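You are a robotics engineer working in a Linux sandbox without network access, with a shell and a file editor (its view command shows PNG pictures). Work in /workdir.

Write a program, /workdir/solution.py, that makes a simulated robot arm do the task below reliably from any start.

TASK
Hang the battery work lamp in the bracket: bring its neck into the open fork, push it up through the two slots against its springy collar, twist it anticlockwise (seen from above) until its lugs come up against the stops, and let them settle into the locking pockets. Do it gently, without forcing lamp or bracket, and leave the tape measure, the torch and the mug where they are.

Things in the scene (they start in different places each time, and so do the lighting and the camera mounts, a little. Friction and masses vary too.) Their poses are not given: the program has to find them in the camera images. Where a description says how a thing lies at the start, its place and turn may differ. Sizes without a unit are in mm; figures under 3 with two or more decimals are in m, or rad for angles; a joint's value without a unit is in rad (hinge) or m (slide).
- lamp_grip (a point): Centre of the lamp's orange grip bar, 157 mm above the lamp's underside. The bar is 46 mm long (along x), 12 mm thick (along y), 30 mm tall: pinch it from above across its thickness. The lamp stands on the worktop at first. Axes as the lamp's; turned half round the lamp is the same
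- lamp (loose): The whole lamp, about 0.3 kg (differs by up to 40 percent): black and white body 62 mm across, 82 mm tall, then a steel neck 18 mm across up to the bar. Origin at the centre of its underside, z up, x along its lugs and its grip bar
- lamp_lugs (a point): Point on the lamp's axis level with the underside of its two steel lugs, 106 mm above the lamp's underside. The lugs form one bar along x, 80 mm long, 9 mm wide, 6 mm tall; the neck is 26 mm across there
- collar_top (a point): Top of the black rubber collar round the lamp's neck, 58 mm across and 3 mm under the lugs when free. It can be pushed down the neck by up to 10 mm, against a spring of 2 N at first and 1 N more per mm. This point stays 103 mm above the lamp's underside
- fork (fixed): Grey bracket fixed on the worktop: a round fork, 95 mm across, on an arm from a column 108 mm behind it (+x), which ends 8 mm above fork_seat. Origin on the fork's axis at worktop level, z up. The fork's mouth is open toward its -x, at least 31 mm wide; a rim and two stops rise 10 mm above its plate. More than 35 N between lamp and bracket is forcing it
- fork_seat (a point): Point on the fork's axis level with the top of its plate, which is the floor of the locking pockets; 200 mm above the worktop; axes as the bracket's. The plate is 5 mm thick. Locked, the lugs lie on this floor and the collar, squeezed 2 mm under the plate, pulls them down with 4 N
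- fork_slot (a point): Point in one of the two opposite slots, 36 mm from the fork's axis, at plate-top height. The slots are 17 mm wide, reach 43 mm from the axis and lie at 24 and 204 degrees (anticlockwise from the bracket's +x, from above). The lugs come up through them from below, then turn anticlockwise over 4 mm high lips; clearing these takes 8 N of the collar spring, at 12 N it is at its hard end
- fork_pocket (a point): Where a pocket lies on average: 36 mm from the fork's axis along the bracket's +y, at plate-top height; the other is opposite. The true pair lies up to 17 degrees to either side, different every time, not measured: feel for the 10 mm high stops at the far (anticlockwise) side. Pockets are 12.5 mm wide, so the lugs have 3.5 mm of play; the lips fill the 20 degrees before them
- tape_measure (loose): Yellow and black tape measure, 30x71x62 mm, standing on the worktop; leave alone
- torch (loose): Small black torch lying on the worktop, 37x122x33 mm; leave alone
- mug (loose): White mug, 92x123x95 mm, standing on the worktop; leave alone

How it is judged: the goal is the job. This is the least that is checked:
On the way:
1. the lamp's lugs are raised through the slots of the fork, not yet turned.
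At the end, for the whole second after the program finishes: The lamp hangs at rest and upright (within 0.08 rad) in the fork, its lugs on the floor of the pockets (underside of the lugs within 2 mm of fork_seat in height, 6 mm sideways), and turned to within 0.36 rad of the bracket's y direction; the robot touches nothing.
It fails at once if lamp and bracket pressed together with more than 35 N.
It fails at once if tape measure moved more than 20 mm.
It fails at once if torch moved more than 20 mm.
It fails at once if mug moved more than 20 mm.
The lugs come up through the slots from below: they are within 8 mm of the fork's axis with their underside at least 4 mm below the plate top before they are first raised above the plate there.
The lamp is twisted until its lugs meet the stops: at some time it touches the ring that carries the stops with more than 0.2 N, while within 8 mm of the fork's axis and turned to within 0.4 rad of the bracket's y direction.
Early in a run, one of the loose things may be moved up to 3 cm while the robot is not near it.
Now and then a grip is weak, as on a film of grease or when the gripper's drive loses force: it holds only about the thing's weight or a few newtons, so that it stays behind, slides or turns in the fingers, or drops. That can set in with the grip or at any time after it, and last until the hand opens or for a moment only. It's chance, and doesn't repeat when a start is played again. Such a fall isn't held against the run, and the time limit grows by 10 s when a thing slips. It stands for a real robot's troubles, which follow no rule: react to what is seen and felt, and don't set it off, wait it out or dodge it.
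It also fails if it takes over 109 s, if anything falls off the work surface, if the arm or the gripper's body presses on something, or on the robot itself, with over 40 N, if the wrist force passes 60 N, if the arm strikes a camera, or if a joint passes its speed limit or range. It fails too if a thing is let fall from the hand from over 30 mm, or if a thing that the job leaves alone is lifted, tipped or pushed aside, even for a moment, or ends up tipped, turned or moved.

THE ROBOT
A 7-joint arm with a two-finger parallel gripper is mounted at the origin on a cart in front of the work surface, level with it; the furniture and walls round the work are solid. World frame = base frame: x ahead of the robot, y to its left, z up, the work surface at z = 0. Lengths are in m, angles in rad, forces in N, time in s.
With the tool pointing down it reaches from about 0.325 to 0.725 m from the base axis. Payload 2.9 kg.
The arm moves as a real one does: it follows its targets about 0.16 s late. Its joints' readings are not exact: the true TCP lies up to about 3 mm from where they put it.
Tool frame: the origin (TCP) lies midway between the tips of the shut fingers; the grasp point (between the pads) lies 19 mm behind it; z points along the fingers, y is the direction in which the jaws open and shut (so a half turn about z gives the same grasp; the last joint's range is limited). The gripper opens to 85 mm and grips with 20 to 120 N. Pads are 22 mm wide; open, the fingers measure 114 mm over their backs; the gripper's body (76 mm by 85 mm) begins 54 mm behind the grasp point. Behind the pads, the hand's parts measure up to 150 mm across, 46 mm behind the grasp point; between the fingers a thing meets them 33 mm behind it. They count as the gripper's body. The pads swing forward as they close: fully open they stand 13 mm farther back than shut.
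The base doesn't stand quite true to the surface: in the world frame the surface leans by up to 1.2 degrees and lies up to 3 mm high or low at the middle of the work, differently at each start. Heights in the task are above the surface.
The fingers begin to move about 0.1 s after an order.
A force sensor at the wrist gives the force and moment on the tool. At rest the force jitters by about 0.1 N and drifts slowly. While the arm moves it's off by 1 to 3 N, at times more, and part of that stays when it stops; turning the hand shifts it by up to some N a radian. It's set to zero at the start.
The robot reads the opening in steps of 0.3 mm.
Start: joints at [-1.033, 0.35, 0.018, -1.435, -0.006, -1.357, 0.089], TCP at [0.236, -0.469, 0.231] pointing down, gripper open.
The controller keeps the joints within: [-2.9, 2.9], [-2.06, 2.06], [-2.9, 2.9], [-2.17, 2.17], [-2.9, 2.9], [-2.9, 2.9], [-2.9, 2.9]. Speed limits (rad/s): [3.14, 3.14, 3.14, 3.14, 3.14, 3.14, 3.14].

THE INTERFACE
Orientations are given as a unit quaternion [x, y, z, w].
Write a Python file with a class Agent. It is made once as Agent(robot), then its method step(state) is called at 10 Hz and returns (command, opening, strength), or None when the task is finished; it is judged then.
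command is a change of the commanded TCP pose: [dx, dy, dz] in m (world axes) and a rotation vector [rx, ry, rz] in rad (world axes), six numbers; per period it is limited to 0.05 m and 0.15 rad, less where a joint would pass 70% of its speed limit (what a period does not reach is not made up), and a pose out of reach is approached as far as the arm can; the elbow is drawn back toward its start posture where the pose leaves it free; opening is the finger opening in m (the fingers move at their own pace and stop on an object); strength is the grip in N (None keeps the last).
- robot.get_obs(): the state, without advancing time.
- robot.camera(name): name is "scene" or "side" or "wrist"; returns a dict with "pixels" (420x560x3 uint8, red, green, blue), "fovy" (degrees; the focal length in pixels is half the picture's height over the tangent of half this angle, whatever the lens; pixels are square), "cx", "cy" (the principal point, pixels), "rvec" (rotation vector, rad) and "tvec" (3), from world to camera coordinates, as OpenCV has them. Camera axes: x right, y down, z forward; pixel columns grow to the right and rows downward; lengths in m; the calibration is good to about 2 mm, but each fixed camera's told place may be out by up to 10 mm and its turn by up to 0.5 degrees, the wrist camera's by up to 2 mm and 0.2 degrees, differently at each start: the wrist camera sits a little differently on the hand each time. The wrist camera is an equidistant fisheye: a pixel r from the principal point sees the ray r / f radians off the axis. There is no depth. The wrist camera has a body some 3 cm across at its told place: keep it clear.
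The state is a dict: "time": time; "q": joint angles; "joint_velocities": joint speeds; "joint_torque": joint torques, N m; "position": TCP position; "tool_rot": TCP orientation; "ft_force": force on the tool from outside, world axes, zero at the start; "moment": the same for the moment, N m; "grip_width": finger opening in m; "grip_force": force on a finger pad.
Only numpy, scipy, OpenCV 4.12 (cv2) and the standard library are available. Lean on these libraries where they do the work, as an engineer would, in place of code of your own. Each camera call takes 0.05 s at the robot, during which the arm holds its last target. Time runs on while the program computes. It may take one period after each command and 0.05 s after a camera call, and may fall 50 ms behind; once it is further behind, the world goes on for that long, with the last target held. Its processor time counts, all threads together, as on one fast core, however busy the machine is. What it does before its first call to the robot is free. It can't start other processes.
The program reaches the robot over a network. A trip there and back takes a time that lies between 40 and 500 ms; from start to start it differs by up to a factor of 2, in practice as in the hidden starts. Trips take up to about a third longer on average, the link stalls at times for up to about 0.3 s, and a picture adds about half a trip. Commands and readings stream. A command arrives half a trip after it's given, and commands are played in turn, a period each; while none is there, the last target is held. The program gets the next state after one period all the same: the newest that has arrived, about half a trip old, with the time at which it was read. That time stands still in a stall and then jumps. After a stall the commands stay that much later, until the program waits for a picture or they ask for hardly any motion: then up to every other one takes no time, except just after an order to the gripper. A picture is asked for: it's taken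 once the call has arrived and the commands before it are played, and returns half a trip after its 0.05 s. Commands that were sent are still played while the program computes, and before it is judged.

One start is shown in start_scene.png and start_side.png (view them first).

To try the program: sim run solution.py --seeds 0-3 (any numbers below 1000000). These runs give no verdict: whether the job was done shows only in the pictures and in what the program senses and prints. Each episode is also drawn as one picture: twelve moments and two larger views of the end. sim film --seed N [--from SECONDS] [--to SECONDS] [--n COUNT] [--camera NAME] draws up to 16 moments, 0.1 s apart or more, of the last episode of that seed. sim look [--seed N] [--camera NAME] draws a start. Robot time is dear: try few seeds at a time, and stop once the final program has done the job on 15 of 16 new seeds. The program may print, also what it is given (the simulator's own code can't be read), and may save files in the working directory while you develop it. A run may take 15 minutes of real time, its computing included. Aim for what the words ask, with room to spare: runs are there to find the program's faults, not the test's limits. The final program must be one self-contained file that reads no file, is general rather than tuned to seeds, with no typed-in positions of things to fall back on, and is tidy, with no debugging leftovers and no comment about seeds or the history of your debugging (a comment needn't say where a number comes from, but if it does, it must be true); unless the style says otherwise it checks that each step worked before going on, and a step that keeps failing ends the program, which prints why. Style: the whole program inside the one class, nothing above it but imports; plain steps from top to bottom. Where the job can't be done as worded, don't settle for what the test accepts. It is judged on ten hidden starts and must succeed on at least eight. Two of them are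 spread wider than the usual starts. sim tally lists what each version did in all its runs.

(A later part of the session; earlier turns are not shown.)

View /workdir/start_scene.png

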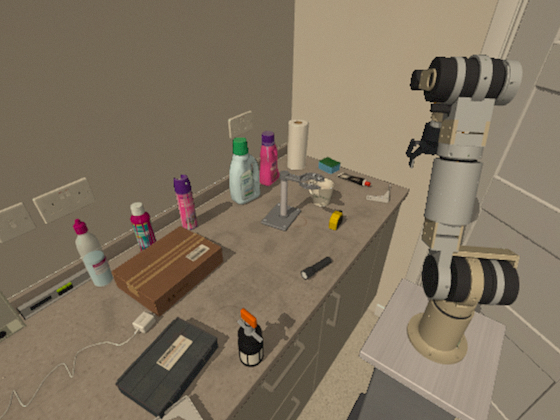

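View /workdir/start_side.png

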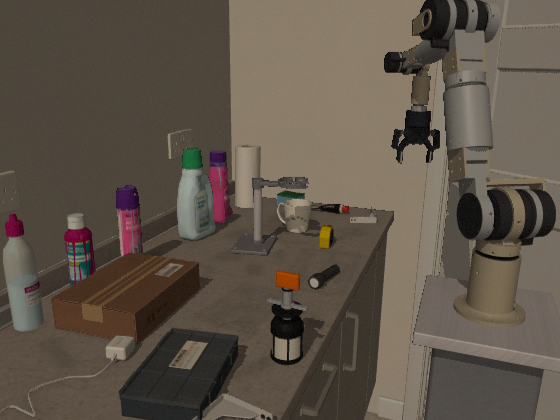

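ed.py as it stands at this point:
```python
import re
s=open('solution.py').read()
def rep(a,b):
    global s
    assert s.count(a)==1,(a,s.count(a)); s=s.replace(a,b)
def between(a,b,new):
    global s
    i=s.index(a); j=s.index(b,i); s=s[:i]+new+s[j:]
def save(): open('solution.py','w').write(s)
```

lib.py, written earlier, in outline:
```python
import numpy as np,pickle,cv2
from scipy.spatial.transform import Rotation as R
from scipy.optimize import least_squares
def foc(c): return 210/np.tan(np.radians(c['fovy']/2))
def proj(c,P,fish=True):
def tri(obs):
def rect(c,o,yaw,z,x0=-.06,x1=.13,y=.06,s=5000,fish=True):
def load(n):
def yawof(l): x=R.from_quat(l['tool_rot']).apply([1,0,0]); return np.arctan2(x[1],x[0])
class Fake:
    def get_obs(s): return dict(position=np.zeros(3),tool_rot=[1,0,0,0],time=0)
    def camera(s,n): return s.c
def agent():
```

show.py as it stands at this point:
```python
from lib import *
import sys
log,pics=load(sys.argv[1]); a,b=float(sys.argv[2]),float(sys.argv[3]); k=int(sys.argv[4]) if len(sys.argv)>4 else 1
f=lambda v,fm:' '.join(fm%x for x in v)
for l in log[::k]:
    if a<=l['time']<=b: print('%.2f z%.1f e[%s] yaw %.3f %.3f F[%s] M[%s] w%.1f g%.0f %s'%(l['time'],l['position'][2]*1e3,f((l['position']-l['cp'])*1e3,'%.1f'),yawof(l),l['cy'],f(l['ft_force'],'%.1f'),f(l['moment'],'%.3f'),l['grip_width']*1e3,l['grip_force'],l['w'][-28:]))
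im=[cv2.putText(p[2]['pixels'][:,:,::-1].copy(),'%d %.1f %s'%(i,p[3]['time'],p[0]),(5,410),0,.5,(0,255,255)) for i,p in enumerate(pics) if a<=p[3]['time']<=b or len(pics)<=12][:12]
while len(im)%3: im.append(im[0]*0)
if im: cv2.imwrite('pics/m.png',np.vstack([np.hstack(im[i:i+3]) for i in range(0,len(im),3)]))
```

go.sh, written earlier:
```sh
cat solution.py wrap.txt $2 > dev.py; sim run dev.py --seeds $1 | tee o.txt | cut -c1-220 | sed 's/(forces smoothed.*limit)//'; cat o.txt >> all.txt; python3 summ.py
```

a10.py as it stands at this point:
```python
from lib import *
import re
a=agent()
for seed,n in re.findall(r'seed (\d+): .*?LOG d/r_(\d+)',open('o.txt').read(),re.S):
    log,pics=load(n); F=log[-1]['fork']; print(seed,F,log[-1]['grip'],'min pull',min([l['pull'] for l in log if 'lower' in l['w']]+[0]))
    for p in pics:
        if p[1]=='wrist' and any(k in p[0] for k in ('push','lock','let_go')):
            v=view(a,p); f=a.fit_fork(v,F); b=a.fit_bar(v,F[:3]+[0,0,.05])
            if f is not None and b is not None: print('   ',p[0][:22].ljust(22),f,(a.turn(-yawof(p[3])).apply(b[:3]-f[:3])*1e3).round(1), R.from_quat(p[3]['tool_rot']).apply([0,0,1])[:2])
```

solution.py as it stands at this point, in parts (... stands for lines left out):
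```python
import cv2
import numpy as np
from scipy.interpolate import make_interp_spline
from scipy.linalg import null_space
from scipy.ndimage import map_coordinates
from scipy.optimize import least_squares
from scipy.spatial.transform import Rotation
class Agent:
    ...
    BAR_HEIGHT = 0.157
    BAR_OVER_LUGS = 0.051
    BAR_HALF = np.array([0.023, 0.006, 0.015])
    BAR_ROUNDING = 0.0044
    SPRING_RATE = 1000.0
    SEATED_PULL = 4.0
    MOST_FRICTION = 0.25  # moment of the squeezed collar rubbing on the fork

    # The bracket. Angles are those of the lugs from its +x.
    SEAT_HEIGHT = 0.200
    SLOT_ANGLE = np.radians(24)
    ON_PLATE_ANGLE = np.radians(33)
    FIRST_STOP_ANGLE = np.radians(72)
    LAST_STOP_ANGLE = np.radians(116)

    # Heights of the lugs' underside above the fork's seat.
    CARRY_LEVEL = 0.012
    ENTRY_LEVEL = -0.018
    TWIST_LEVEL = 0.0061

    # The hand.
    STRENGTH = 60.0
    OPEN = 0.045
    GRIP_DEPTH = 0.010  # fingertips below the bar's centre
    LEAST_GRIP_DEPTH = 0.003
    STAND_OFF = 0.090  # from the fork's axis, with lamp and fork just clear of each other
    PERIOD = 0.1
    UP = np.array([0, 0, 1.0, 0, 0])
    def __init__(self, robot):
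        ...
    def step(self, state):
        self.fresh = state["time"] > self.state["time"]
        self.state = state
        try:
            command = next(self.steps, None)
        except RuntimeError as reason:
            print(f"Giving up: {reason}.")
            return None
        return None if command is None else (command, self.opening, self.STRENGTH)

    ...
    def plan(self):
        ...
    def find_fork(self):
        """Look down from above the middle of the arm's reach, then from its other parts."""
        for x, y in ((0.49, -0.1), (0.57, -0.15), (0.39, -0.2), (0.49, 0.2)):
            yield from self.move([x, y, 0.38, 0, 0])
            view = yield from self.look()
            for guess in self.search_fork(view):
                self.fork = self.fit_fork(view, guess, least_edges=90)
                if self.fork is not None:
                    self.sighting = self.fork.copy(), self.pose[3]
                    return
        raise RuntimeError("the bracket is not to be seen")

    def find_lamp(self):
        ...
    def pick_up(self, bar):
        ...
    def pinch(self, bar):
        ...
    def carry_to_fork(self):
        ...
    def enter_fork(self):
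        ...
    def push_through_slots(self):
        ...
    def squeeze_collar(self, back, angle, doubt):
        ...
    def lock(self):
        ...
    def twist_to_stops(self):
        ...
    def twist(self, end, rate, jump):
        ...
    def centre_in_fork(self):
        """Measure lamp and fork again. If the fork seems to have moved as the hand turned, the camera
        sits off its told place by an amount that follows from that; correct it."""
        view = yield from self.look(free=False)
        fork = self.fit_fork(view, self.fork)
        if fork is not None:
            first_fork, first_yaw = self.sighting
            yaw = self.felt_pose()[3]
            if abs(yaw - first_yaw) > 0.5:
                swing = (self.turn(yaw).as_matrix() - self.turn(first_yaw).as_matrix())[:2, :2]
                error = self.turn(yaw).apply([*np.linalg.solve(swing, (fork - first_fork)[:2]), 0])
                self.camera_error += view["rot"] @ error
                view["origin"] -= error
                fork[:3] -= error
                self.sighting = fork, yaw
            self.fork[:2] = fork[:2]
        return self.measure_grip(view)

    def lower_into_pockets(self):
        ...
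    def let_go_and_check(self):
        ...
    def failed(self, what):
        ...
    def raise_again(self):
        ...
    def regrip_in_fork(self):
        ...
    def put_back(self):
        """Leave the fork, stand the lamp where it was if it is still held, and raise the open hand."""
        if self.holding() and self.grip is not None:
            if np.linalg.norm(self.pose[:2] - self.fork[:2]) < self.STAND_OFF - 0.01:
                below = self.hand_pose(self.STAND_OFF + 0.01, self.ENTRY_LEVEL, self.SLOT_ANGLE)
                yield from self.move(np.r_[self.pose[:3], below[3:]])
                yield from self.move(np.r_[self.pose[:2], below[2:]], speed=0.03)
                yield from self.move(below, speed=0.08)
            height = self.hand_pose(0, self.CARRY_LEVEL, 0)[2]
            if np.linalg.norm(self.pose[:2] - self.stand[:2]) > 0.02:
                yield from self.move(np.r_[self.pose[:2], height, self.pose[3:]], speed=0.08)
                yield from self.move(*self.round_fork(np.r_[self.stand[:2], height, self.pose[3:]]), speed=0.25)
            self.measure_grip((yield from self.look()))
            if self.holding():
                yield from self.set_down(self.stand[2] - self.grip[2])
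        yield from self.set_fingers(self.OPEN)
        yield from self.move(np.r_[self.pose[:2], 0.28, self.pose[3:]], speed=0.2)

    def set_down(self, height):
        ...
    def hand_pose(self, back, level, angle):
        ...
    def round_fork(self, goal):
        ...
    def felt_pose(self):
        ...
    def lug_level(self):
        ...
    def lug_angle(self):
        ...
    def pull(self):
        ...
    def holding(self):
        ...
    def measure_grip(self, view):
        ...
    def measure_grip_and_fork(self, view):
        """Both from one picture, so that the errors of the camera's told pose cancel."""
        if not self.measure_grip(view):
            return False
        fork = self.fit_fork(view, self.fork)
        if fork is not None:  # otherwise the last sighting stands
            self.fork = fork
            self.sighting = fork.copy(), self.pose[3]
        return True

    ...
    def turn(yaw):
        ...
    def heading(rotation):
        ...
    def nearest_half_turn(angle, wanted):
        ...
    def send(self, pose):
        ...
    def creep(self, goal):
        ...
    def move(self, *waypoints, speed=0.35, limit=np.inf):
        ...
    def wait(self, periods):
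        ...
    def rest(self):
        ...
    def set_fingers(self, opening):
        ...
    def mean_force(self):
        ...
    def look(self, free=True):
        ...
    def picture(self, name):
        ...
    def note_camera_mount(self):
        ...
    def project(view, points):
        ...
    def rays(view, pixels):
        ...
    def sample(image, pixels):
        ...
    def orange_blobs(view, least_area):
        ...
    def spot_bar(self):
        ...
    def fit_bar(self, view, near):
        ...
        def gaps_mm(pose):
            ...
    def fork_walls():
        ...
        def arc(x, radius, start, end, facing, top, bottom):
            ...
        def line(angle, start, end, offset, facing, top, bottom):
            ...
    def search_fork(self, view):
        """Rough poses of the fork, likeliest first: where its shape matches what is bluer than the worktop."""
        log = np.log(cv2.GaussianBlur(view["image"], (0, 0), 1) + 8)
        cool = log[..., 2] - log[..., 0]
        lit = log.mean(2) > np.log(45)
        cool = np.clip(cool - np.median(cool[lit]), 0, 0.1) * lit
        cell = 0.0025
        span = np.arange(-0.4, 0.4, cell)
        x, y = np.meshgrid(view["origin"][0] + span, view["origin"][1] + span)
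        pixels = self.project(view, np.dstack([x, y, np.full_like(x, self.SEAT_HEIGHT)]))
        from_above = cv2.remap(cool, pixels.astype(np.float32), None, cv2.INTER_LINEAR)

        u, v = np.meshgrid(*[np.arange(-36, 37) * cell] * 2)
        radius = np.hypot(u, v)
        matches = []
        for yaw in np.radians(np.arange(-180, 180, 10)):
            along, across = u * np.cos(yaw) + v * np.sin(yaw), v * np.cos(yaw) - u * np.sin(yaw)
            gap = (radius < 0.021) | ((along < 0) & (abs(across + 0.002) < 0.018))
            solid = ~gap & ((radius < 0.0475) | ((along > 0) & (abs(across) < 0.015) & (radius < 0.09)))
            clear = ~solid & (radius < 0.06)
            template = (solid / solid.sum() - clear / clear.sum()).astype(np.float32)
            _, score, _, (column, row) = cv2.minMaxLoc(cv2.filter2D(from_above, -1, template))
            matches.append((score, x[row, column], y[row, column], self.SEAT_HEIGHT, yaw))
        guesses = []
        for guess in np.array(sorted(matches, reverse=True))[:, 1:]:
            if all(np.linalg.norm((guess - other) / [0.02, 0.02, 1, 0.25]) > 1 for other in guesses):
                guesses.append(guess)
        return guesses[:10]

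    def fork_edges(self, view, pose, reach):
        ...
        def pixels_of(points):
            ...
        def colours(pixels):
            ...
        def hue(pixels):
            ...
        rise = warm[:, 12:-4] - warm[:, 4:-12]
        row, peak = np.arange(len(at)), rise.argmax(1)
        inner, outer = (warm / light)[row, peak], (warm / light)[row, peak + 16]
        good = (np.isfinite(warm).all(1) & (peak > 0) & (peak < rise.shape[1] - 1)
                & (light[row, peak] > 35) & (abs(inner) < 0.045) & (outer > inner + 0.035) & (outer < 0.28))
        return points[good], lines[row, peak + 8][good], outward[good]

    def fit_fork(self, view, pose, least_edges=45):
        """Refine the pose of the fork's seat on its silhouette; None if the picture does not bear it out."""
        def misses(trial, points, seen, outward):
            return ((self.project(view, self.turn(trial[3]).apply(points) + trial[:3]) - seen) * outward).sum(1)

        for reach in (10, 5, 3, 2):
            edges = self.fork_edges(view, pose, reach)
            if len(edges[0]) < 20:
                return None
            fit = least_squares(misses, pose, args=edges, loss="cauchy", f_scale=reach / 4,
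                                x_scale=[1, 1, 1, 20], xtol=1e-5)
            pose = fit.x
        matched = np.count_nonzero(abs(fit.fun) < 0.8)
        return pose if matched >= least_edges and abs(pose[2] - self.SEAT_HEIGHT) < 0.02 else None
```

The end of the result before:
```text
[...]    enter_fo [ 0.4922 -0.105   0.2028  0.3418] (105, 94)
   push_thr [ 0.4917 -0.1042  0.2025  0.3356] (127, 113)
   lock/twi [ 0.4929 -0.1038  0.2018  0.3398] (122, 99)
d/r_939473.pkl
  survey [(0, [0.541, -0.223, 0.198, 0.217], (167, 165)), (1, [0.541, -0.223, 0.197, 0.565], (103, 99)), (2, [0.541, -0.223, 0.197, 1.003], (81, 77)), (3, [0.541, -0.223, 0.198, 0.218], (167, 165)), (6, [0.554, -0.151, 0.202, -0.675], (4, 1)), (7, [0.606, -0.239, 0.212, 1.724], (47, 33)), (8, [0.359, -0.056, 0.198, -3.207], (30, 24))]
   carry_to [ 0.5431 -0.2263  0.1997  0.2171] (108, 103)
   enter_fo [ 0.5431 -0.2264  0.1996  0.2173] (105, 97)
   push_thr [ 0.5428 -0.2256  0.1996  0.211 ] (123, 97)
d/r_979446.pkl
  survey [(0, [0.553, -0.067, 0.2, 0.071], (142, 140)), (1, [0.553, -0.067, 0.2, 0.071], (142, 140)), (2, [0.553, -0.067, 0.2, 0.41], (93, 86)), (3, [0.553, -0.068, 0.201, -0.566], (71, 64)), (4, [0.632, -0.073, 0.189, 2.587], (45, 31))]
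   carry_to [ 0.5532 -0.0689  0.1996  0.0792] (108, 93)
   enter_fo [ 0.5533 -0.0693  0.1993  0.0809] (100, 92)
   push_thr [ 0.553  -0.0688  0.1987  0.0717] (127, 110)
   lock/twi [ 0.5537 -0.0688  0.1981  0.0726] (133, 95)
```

```bash
cd /workdir; python3 - <<'E'
from ed import *
between('            for guess in self.search_fork(view):','        raise RuntimeError("the bracket','''            fork, matched = max((self.fit_fork(view, guess) for guess in self.search_fork(view)), key=lambda f: f[1])
            if matched >= self.EDGES_TO_FIND:
                self.fork = fork
                self.sighting = fork.copy(), self.pose[3]
                return
''')
rep('''        fork = self.fit_fork(view, self.fork)
        if fork is not None:
''','''        fork, matched = self.fit_fork(view, self.fork)
        if matched >= self.EDGES_TO_FOLLOW:
''')
rep('''        fork = self.fit_fork(view, self.fork)
        if fork is not None:  #''','''        fork, matched = self.fit_fork(view, self.fork)
        if matched >= self.EDGES_TO_FOLLOW:  #''')
rep(', least_edges=45','')
rep('''"""Refine the pose of the fork's seat on its silhouette; None if the picture does not bear it out."""''','''"""Refine the pose of the fork's seat on its silhouette; also count the edge points that bear it out."""''')
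rep('''< 20:
                return None''','''< 20:
                return pose, 0''')
rep('''        matched = np.count_nonzero(abs(fit.fun) < 0.8)
        return pose if matched >= least_edges and abs(pose[2] - self.SEAT_HEIGHT) < 0.02 else None''','''        return pose, np.count_nonzero(abs(fit.fun) < 0.8) if abs(pose[2] - self.SEAT_HEIGHT) < 0.02 else 0''')
rep('guesses[:10]','guesses[:5]')
rep('''    LAST_STOP_ANGLE = np.radians(116)
''','''    LAST_STOP_ANGLE = np.radians(116)
    EDGES_TO_FIND = 120  # matched points of its silhouette
    EDGES_TO_FOLLOW = 55
''')
rep('''                below = self.hand_pose(self.STAND_OFF + 0.01''','''                self.measure_grip(self.picture("wrist"))
                below = self.hand_pose(self.STAND_OFF + 0.01''')
save()
w=open('wrap.txt').read().replace("r, 0 if r is None else len(s.fork_edges(v, r, 2)[0]), 'grip', s.grip)","*r, 'grip', s.grip) if r[1]>115 and s.grip is None or r[1]<75 and s.grip is not None else 0"); open('wrap.txt','w').write(w)
s=open('a10.py').read().replace("f=a.fit_fork(v,F)","f=a.fit_fork(v,F)[0]"); open('a10.py','w').write(s)
E
bash go.sh 7-14; python3 a10.py
```

View /workdir/pics/s.png

```text
seed 7: ran (57.28 s, 0.21 s of it while the program computed)
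  peaks : {'wrist_N': 15.72, 'joint_speed': 0.29}
  printed:
    LOG d/r_113748.pkl
      3.7 fork [ 0.4939 -0.1062  0.1991 -0.1404] 145 grip None
      7.3 bar [ 0.4172  0.2523  0.1585 -0.2136]
      8.9 bar [ 0.4172  0.2517  0.1607 -0.215 ]
      55.8 bar [ 0.4949 -0.1076  0.2499  1.6742]
    The lamp hangs locked in the bracket.
seed 8: ran (48.49 s, 0.23 s of it while the program computed)
  peaks : {'wrist_N': 15.77, 'joint_speed': 0.34}
  printed:
    LOG d/r_761426.pkl
      3.7 fork [ 0.5534 -0.1814  0.1968  0.252 ] 143 grip None
      3.7 fork [ 0.5534 -0.1814  0.1968  0.2519] 143 grip None
      6.5 bar [ 0.4215  0.192   0.1545 -0.0867]
      8.2 bar [ 0.421   0.191   0.1557 -0.0953]
      47.1 bar [ 0.5557 -0.1796  0.2489  1.7935]
    The lamp hangs locked in the bracket.
seed 9: ran (42.38 s, 0.22 s of it while the program computed)
  peaks : {'wrist_N': 7.29, 'joint_speed': 0.21}
  printed:
    LOG d/r_563967.pkl
      3.8 fork [ 0.5002 -0.1584  0.1991  0.1466] 149 grip None
      3.8 fork [ 0.5002 -0.1584  0.1991  0.1469] 149 grip None
      7.5 bar [0.5788 0.2769 0.1447 0.0155]
      9.0 bar [0.5706 0.2737 0.136  0.0131]
    12.0 s: the fingers did not shut on the bar
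      15.7 bar [0.579  0.2768 0.1452 0.0149]
      17.2 bar [0.5707 0.2738 0.1362 0.0139]
    20.2 s: the fingers did not shut on the bar
      24.0 bar [0.5791 0.2764 0.1473 0.0092]
      25.7 bar [0.5698 0.2737 0.1339 0.0125]
    28.8 s: the fingers did not shut on the bar
      32.6 bar None
      34.2 bar [0.5786 0.2747 0.1502 0.0275]
      36.0 bar [0.5738 0.2742 0.1417 0.0162]
    39.0 s: the fingers did not shut on the bar
    Giving up: the lamp is not hung after four attempts.
seed 10: ran (46.73 s, 0.27 s of it while the program computed)
  peaks : {'wrist_N': 14.95, 'joint_speed': 0.34}
  printed:
    LOG d/r_432969.pkl
      3.7 fork [ 0.5274  0.0205  0.2009 -0.0085] 161 grip None
      6.8 bar [0.4774 0.1926 0.1576 0.825 ]
      9.0 bar [0.4771 0.1897 0.1587 0.8364]
      45.3 bar [0.5306 0.0213 0.2512 1.3927]
    The lamp hangs locked in the bracket.
seed 11: ran (57.93 s, 0.23 s of it while the program computed)
  peaks : {'wrist_N': 15.32, 'joint_speed': 0.34}
  printed:
    LOG d/r_420130.pkl
      4.0 fork [ 0.4935 -0.0618  0.1955 -0.2533] 152 grip None
      4.0 fork [ 0.4935 -0.0618  0.1955 -0.2528] 152 grip None
      8.1 bar [0.3624 0.2846 0.1465 0.6351]
      9.9 bar [0.3636 0.2823 0.1482 0.6295]
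      56.4 bar [ 0.495  -0.0586  0.2445 -1.5518]
    The lamp hangs locked in the bracket.
seed 12: ran (47.87 s, 0.12 s of it while the program computed)
  peaks : {'wrist_N': 15.47, 'joint_speed': 0.31}
  printed:
    LOG d/r_879815.pkl
      3.9 fork [ 0.5479 -0.0396  0.2025 -0.1108] 159 grip None
      3.9 fork [ 0.5479 -0.0396  0.2026 -0.1109] 159 grip None
      7.3 bar [0.5309 0.2845 0.1535 0.6961]
      9.3 bar [0.531  0.2834 0.1538 0.6999]
      46.4 bar [ 0.5465 -0.039   0.2513 -1.816 ]
    The lamp hangs locked in the bracket.
seed 13: ran (30.82 s, 0.47 s of it while the program computed)
  peaks : {'wrist_N': 2.37, 'joint_speed': 0.28}
  printed:
    LOG d/r_957616.pkl
      6.2 fork [ 0.6262  0.0253  0.2002 -0.3193] 124 grip None
      6.2 fork [ 0.6262  0.0253  0.2001 -0.3194] 124 grip None
      6.2 fork [ 0.6261  0.0253  0.2001 -0.3189] 124 grip None
      8.5 bar [0.618  0.0324 0.1461 0.6694]
      10.6 bar None
    10.6 s: lost sight of the lamp's bar
      14.0 bar [0.6181 0.0321 0.1467 0.6703]
      16.2 bar None
    16.2 s: lost sight of the lamp's bar
      19.9 bar [0.6181 0.0322 0.1462 0.6692]
      22.1 bar None
    22.1 s: lost sight of the lamp's bar
      25.9 bar [0.6183 0.0324 0.1454 0.6704]
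      28.1 bar None
    28.1 s: lost sight of the lamp's bar
    Giving up: the lamp is not hung after four attempts.
seed 14: ran (53.41 s, 0.23 s of it while the program computed)
  peaks : {'wrist_N': 17.95, 'joint_speed': 0.24}
  printed:
    LOG d/r_763054.pkl
      3.9 fork [ 0.4909 -0.1515  0.1987  0.0923] 153 grip None
      3.9 fork [ 0.4909 -0.1515  0.1987  0.0923] 153 grip None
      7.5 bar [0.427  0.1639 0.149  0.2644]
      9.5 bar [0.4269 0.1619 0.1525 0.288 ]
      51.9 bar None
    Giving up: the released lamp is not seen in its locked place.
seed 7 drawn, picture: /workdir/pics/film_21_7.png
seed 8 drawn, picture: /workdir/pics/film_21_8.png
seed 9 drawn, picture: /workdir/pics/film_21_9.png
seed 10 drawn, picture: /workdir/pics/film_21_10.png
seed 11 drawn, picture: /workdir/pics/film_21_11.png
seed 12 drawn, picture: /workdir/pics/film_21_12.png
seed 13 drawn, picture: /workdir/pics/film_21_13.png
seed 14 drawn, picture: /workdir/pics/film_21_14.png
8 run
7 113748 maxpull 11.2 maxMz 0.84 angle 107.0 q7 -1.83
8 761426 maxpull 12.5 maxMz 0.53 angle 89.7 q7 -2.03
10 432969 maxpull 11.6 maxMz 0.65 angle 81.6 q7 -1.30
11 420130 maxpull 11.1 maxMz 0.60 angle 107.4 q7 -1.66
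12 879815 maxpull 11.1 maxMz 0.36 angle 83.8 q7 -1.33
14 763054 maxpull 14.0 maxMz 0.45 angle 92.0 q7 -1.93
7 [ 0.4953 -0.1074  0.199  -0.1472] [0.0015 0.0003 0.0112 0.0066] min pull -2.5998807170905778
    push_through_slots/loo [ 0.4941 -0.1078  0.1991 -0.1472] [-0.2 -0.8 31.7] [-0.0002  0.0005]
    lock/twist_to_stops/ce [ 0.4946 -0.1085  0.1979 -0.1404] [ 0.5  0.8 58.4] [-0.0002  0.    ]
    lock/lower_into_pocket [ 0.4956 -0.1087  0.1985 -0.1381] [ 0.4 -0.4 51.6] [ 0.0024 -0.0008]
    let_go_and_check/look/ [ 0.4958 -0.1084  0.1983 -0.1396] [-0.3  0.8 51.6] [-0.      0.0007]
8 [ 0.5554 -0.1817  0.1985  0.2498] [ 0.0013  0.0001  0.0109 -0.0023] min pull 0
    push_through_slots/loo [ 0.5539 -0.1832  0.1973  0.2502] [ 1.1 -0.8 33.9] [0.0001 0.    ]
    lock/twist_to_stops/ce [ 0.5552 -0.1838  0.1966  0.255 ] [ 0.2  1.4 58.7] [ 0.0004 -0.0004]
    lock/lower_into_pocket [ 0.5561 -0.1838  0.1963  0.2563] [ 2.4 -0.2 53.5] [ 0.0009 -0.0002]
    let_go_and_check/look/ [ 0.5563 -0.1834  0.1968  0.2541] [ 1.7 -0.5 52.1] [-0.0002  0.0003]
9 [ 0.5002 -0.1584  0.1991  0.1466] None min pull 0
10 [0.5284 0.0187 0.1997 0.0051] [0.0009 0.0009 0.0111 0.0007] min pull 0
    push_through_slots/loo [0.526  0.0183 0.199  0.0053] [ 0.1 -0.7 33.2] [-0.0002  0.0002]
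    lock/twist_to_stops/ce [0.5268 0.0168 0.1978 0.0118] [ 1.2  1.5 59.2] [0.0004 0.0007]
    lock/lower_into_pocket [0.5273 0.0163 0.1978 0.0108] [ 3.  -1.5 53.2] [0.0029 0.0005]
    let_go_and_check/look/ [0.5272 0.0168 0.1985 0.0117] [ 2.7 -2.  52.7] [-0.0004  0.0006]
11 [ 0.4957 -0.0613  0.1946 -0.2556] [ 0.0012 -0.0011  0.0108 -0.0056] min pull 0
    push_through_slots/loo [ 0.4935 -0.063   0.1951 -0.2551] [-0.4 -0.3 32.5] [-0.0003  0.001 ]
    lock/twist_to_stops/ce [ 0.4951 -0.064   0.1951 -0.2535] [-0.5  2.1 56.7] [-0.0006  0.0001]
    lock/lower_into_pocket [ 0.4973 -0.0638  0.1955 -0.2567] [ 2.5  1.1 50. ] [ 0.002  -0.0002]
    let_go_and_check/look/ [ 0.4975 -0.0636  0.1947 -0.2522] [ 2.6  1.  49.8] [-0.0002 -0.0001]
12 [ 0.5475 -0.0402  0.2007 -0.1168] [ 0.0011 -0.0005  0.0111  0.0033] min pull 0
    push_through_slots/loo [ 0.5474 -0.0407  0.2006 -0.1168] [-0.  -0.6 33.4] [0.0001 0.    ]
    lock/twist_to_stops/ce [ 0.5478 -0.0406  0.2    -0.1105] [-0.4  0.5 57.8] [-0.0004  0.0001]
    lock/lower_into_pocket [ 0.5481 -0.0407  0.1999 -0.1088] [ 0.1  0.7 51.9] [ 0.     -0.0002]
    let_go_and_check/look/ [ 0.5481 -0.0403  0.2004 -0.1092] [ 0.6  1.4 50.9] [-0.0003  0.0005]
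13 [ 0.6262  0.0253  0.2002 -0.3193] None min pull 0
14 [ 0.4929 -0.1519  0.1983  0.0909] [-0.0014 -0.0012  0.008  -0.0097] min pull 0
    push_through_slots/loo [ 0.4919 -0.1541  0.1993  0.0908] [-0.3 -0.9 32.9] [-0.0003 -0.0001]
    lock/twist_to_stops/ce [ 0.4936 -0.1542  0.1986  0.0949] [-1.8  1.4 55.9] [-0.0002 -0.0001]
    lock/lower_into_pocket [ 0.4944 -0.1538  0.1989  0.0954] [ 0.   0.3 49.2] [ 0.0021 -0.0048]
```

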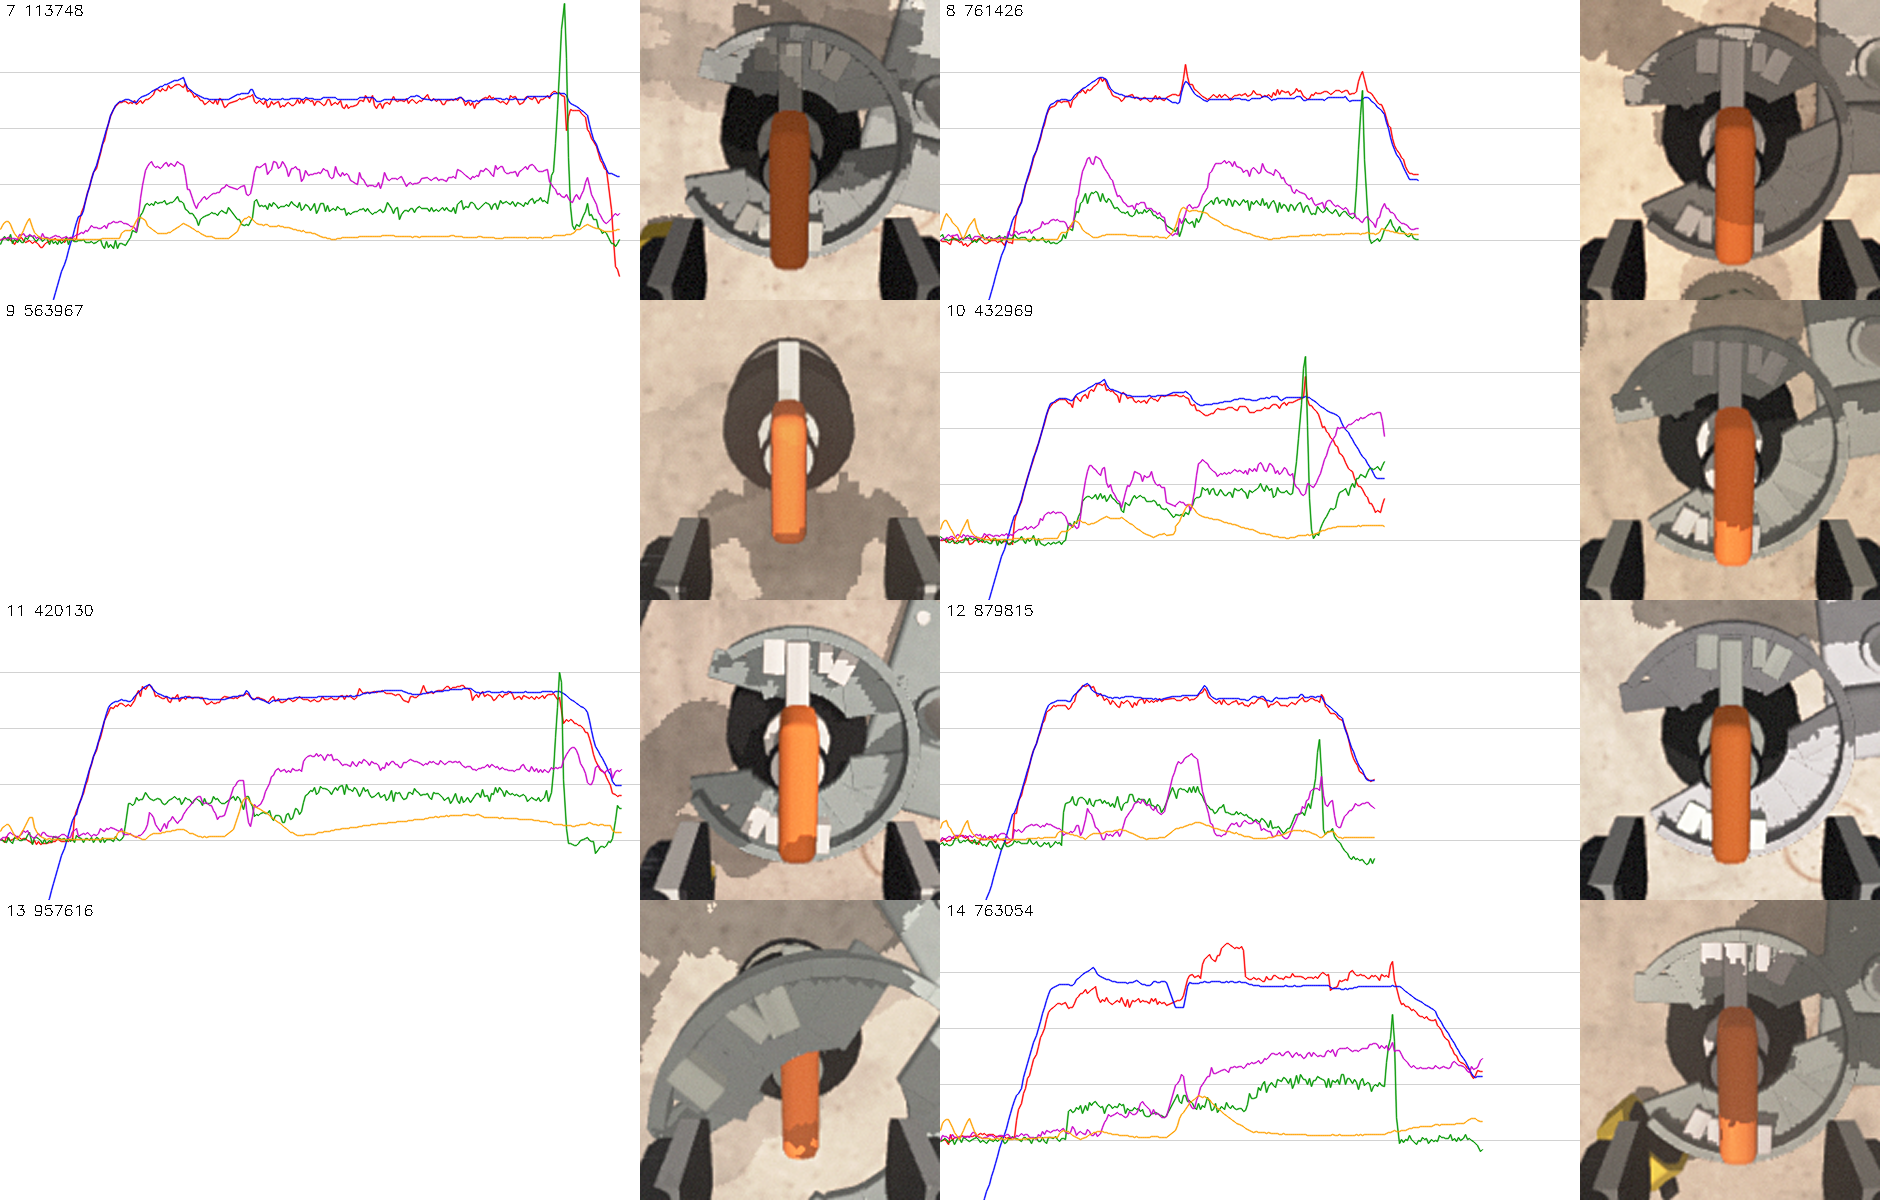

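```bash
cd /workdir; cat > kin.py <<'E'
from lib import *
import glob
L=pickle.load(open('d/p1.pkl','rb'))[0][::4]
for fn in sorted(glob.glob('d/r_*')): L+=load(fn[4:10])[0][:200:8]
Q=np.array([l['q'] for l in L]); P=np.array([l['position'] for l in L]); RR=R.from_quat([l['tool_rot'] for l in L])
import itertools
best=[]
for sg in itertools.product((1,-1),repeat=6):
    r=R.identity(len(Q))
    for i,s in enumerate((1,)+sg): r=r*R.from_euler('zy'[i%2],s*Q[:,i])
    d=r.inv()*RR; best.append(((d*d.mean().inv()).magnitude().mean(),sg,d.mean().as_rotvec().round(3).tolist()))
best.sort(); print(best[:2]); sg=(1,)+best[0][1]
r=R.identity(len(Q)); A=[np.tile([0,0,1.],(len(Q),1))]; nm=['base']
for i,s in enumerate(sg):
    r=r*R.from_euler('zy'[i%2],s*Q[:,i]); M=r.as_matrix()
    for k in ((0,1) if i%2==0 else (0,2)): A.append(M[:,:,k]); nm.append('%d%s'%(i+1,'xyz'[k]))
A=np.stack(A,-1).reshape(-1,len(nm)); x=np.linalg.lstsq(A,P.ravel())[0]; print(dict(zip(nm,x.round(4).tolist())),abs(A@x-P.ravel()).max())
E
python3 kin.py; python3 show.py 113748 47.5 50.5 | cut -c1-100; cat > a13.py <<'E'
from lib import *
ims=[]
for n,ids in (('563967',(3,4)),('763054',(4,-1)),('957616',(2,4))):
    log,pics=load(n); ims+=[pics[i][2]['pixels'] for i in ids]
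def ch(im):
    h=cv2.cvtColor(cv2.GaussianBlur(im.astype('f4'),(0,0),.6),cv2.COLOR_RGB2HSV); ok=(h[...,0]>10)&(h[...,0]<38)&(h[...,2]>60)
    return cv2.applyColorMap((np.clip((h[...,1]-.4)/.4,0,1)*255*ok).astype('u1'),cv2.COLORMAP_JET)
cv2.imwrite('pics/m.png',np.vstack([np.hstack([f(im) for im in ims[i:i+3]]) for i in (0,3) for f in (lambda x:x[...,::-1],ch)]))
E
python3 a13.py
```

View /workdir/pics/m.png

View /workdir/pics/film_21_13.png

```text
[(np.float64(1.9893865136433716e-16), (1, 1, -1, 1, -1, 1), [0.0, 0.0, 3.142]), (np.float64(0.009454648991832189), (-1, 1, 1, 1, 1, 1), [-0.003, -0.003, 3.142])]
{'base': 0.2278, '1x': -0.0, '1y': 0.0656, '2x': 0.0, '2z': 0.4239, '3x': -0.0, '3y': -0.057, '4x': 0.0, '4z': 0.3853, '5x': 0.0, '5y': -0.0527, '6x': -0.0, '6z': 0.3128, '7x': -0.0, '7y': 0.0} 2.6645352591003757e-15
47.56 z244.6 e[-0.2 0.0 -0.1] yaw 1.590 1.620 F[-3.5 3.5 -14.0] M[1.075 0.707 -0.129] w11.0 g59 lock
47.66 z244.6 e[-0.2 0.0 -0.0] yaw 1.595 1.625 F[-3.4 3.6 -13.8] M[1.072 0.696 -0.139] w11.0 g59 lock
47.76 z244.6 e[-0.2 0.0 -0.0] yaw 1.600 1.630 F[-3.6 3.5 -13.9] M[1.059 0.701 -0.118] w11.0 g59 lock
47.86 z244.6 e[-0.2 0.1 -0.0] yaw 1.606 1.635 F[-3.5 3.1 -13.6] M[0.985 0.691 -0.134] w11.0 g59 lock
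47.96 z244.6 e[-0.2 0.0 -0.1] yaw 1.610 1.640 F[-3.9 3.2 -13.4] M[1.004 0.761 -0.130] w11.0 g59 lock
48.06 z244.6 e[-0.2 0.0 -0.0] yaw 1.615 1.645 F[-3.8 3.4 -13.5] M[1.024 0.750 -0.125] w11.0 g59 lock
48.16 z244.6 e[-0.2 -0.0 -0.0] yaw 1.620 1.650 F[-3.9 3.5 -13.5] M[1.028 0.759 -0.120] w11.0 g59 loc
48.26 z244.6 e[-0.2 -0.0 -0.0] yaw 1.625 1.655 F[-4.2 3.4 -13.9] M[1.021 0.780 -0.132] w11.0 g59 loc
48.36 z244.8 e[-0.0 -0.1 0.1] yaw 1.631 1.660 F[-3.7 3.6 -13.9] M[1.082 0.751 -0.125] w11.0 g59 lock
48.46 z244.8 e[-0.1 -0.1 0.1] yaw 1.635 1.665 F[-3.9 3.8 -13.8] M[1.121 0.804 -0.142] w11.0 g59 lock
48.56 z244.8 e[-0.1 -0.1 0.1] yaw 1.640 1.670 F[-4.0 3.8 -13.7] M[1.151 0.821 -0.148] w11.0 g59 lock
48.66 z244.8 e[-0.1 -0.2 0.1] yaw 1.645 1.675 F[-3.7 3.8 -13.9] M[1.126 0.783 -0.132] w11.0 g59 lock
48.76 z244.8 e[-0.1 -0.2 0.1] yaw 1.650 1.680 F[-3.7 3.7 -13.7] M[1.107 0.768 -0.141] w11.0 g59 lock
48.86 z244.8 e[-0.1 -0.1 0.1] yaw 1.655 1.685 F[-3.6 3.5 -13.5] M[1.099 0.756 -0.142] w11.0 g59 lock
48.96 z244.8 e[-0.1 -0.2 0.1] yaw 1.660 1.690 F[-3.6 3.4 -13.7] M[1.086 0.765 -0.153] w11.0 g59 lock
49.06 z244.8 e[-0.1 -0.1 0.2] yaw 1.665 1.695 F[-3.7 3.4 -13.7] M[1.095 0.757 -0.136] w11.0 g59 lock
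49.16 z244.8 e[-0.1 -0.2 0.2] yaw 1.670 1.700 F[-3.8 3.3 -13.8] M[1.086 0.744 -0.141] w11.0 g59 lock
49.26 z244.8 e[-0.1 -0.2 0.1] yaw 1.675 1.705 F[-3.8 3.5 -14.0] M[1.076 0.739 -0.130] w11.0 g59 lock
49.36 z244.8 e[-0.1 -0.2 0.2] yaw 1.680 1.710 F[-2.8 3.3 -13.8] M[1.060 0.593 -0.174] w11.0 g59 lock
49.46 z244.8 e[0.0 -0.2 0.2] yaw 1.684 1.715 F[-2.6 3.2 -14.1] M[1.028 0.487 -0.229] w11.0 g58 lock/
49.56 z245.0 e[0.2 -0.2 0.4] yaw 1.690 1.720 F[-2.5 3.1 -14.3] M[0.977 0.478 -0.246] w11.0 g58 lock/
49.66 z245.0 e[0.2 -0.3 0.3] yaw 1.694 1.679 F[-2.0 3.3 -14.2] M[1.005 0.396 -0.343] w11.0 g59 lock/
49.76 z245.0 e[0.2 -0.3 0.7] yaw 1.698 1.679 F[-1.6 3.1 -14.1] M[1.030 0.327 -0.468] w11.0 g59 lock/
49.86 z245.0 e[0.2 -0.2 1.0] yaw 1.702 1.679 F[-1.5 3.2 -14.2] M[1.050 0.333 -0.600] w11.0 g59 lock/
49.96 z245.0 e[0.3 -0.2 1.3] yaw 1.707 1.679 F[-2.0 2.6 -14.0] M[0.943 0.372 -0.753] w11.0 g60 lock/
50.06 z245.0 e[0.2 -0.2 1.6] yaw 1.710 1.679 F[-1.9 2.7 -13.9] M[0.976 0.379 -0.845] w11.0 g61 lock/
50.16 z244.8 e[0.3 -0.2 1.7] yaw 1.704 1.679 F[-2.4 2.5 -11.5] M[0.940 0.476 -0.647] w11.0 g60 lock/
50.26 z244.5 e[0.2 -0.3 1.6] yaw 1.694 1.679 F[-1.5 2.8 -12.5] M[0.957 0.280 -0.296] w11.0 g59 lock/
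50.36 z244.3 e[0.2 -0.3 1.7] yaw 1.688 1.679 F[-0.7 2.9 -13.0] M[0.959 0.049 -0.119] w11.0 g59 lock/
50.46 z244.2 e[0.2 -0.4 2.0] yaw 1.685 1.679 F[-0.5 3.0 -12.9] M[0.977 -0.010 -0.052] w11.0 g59 lock
```

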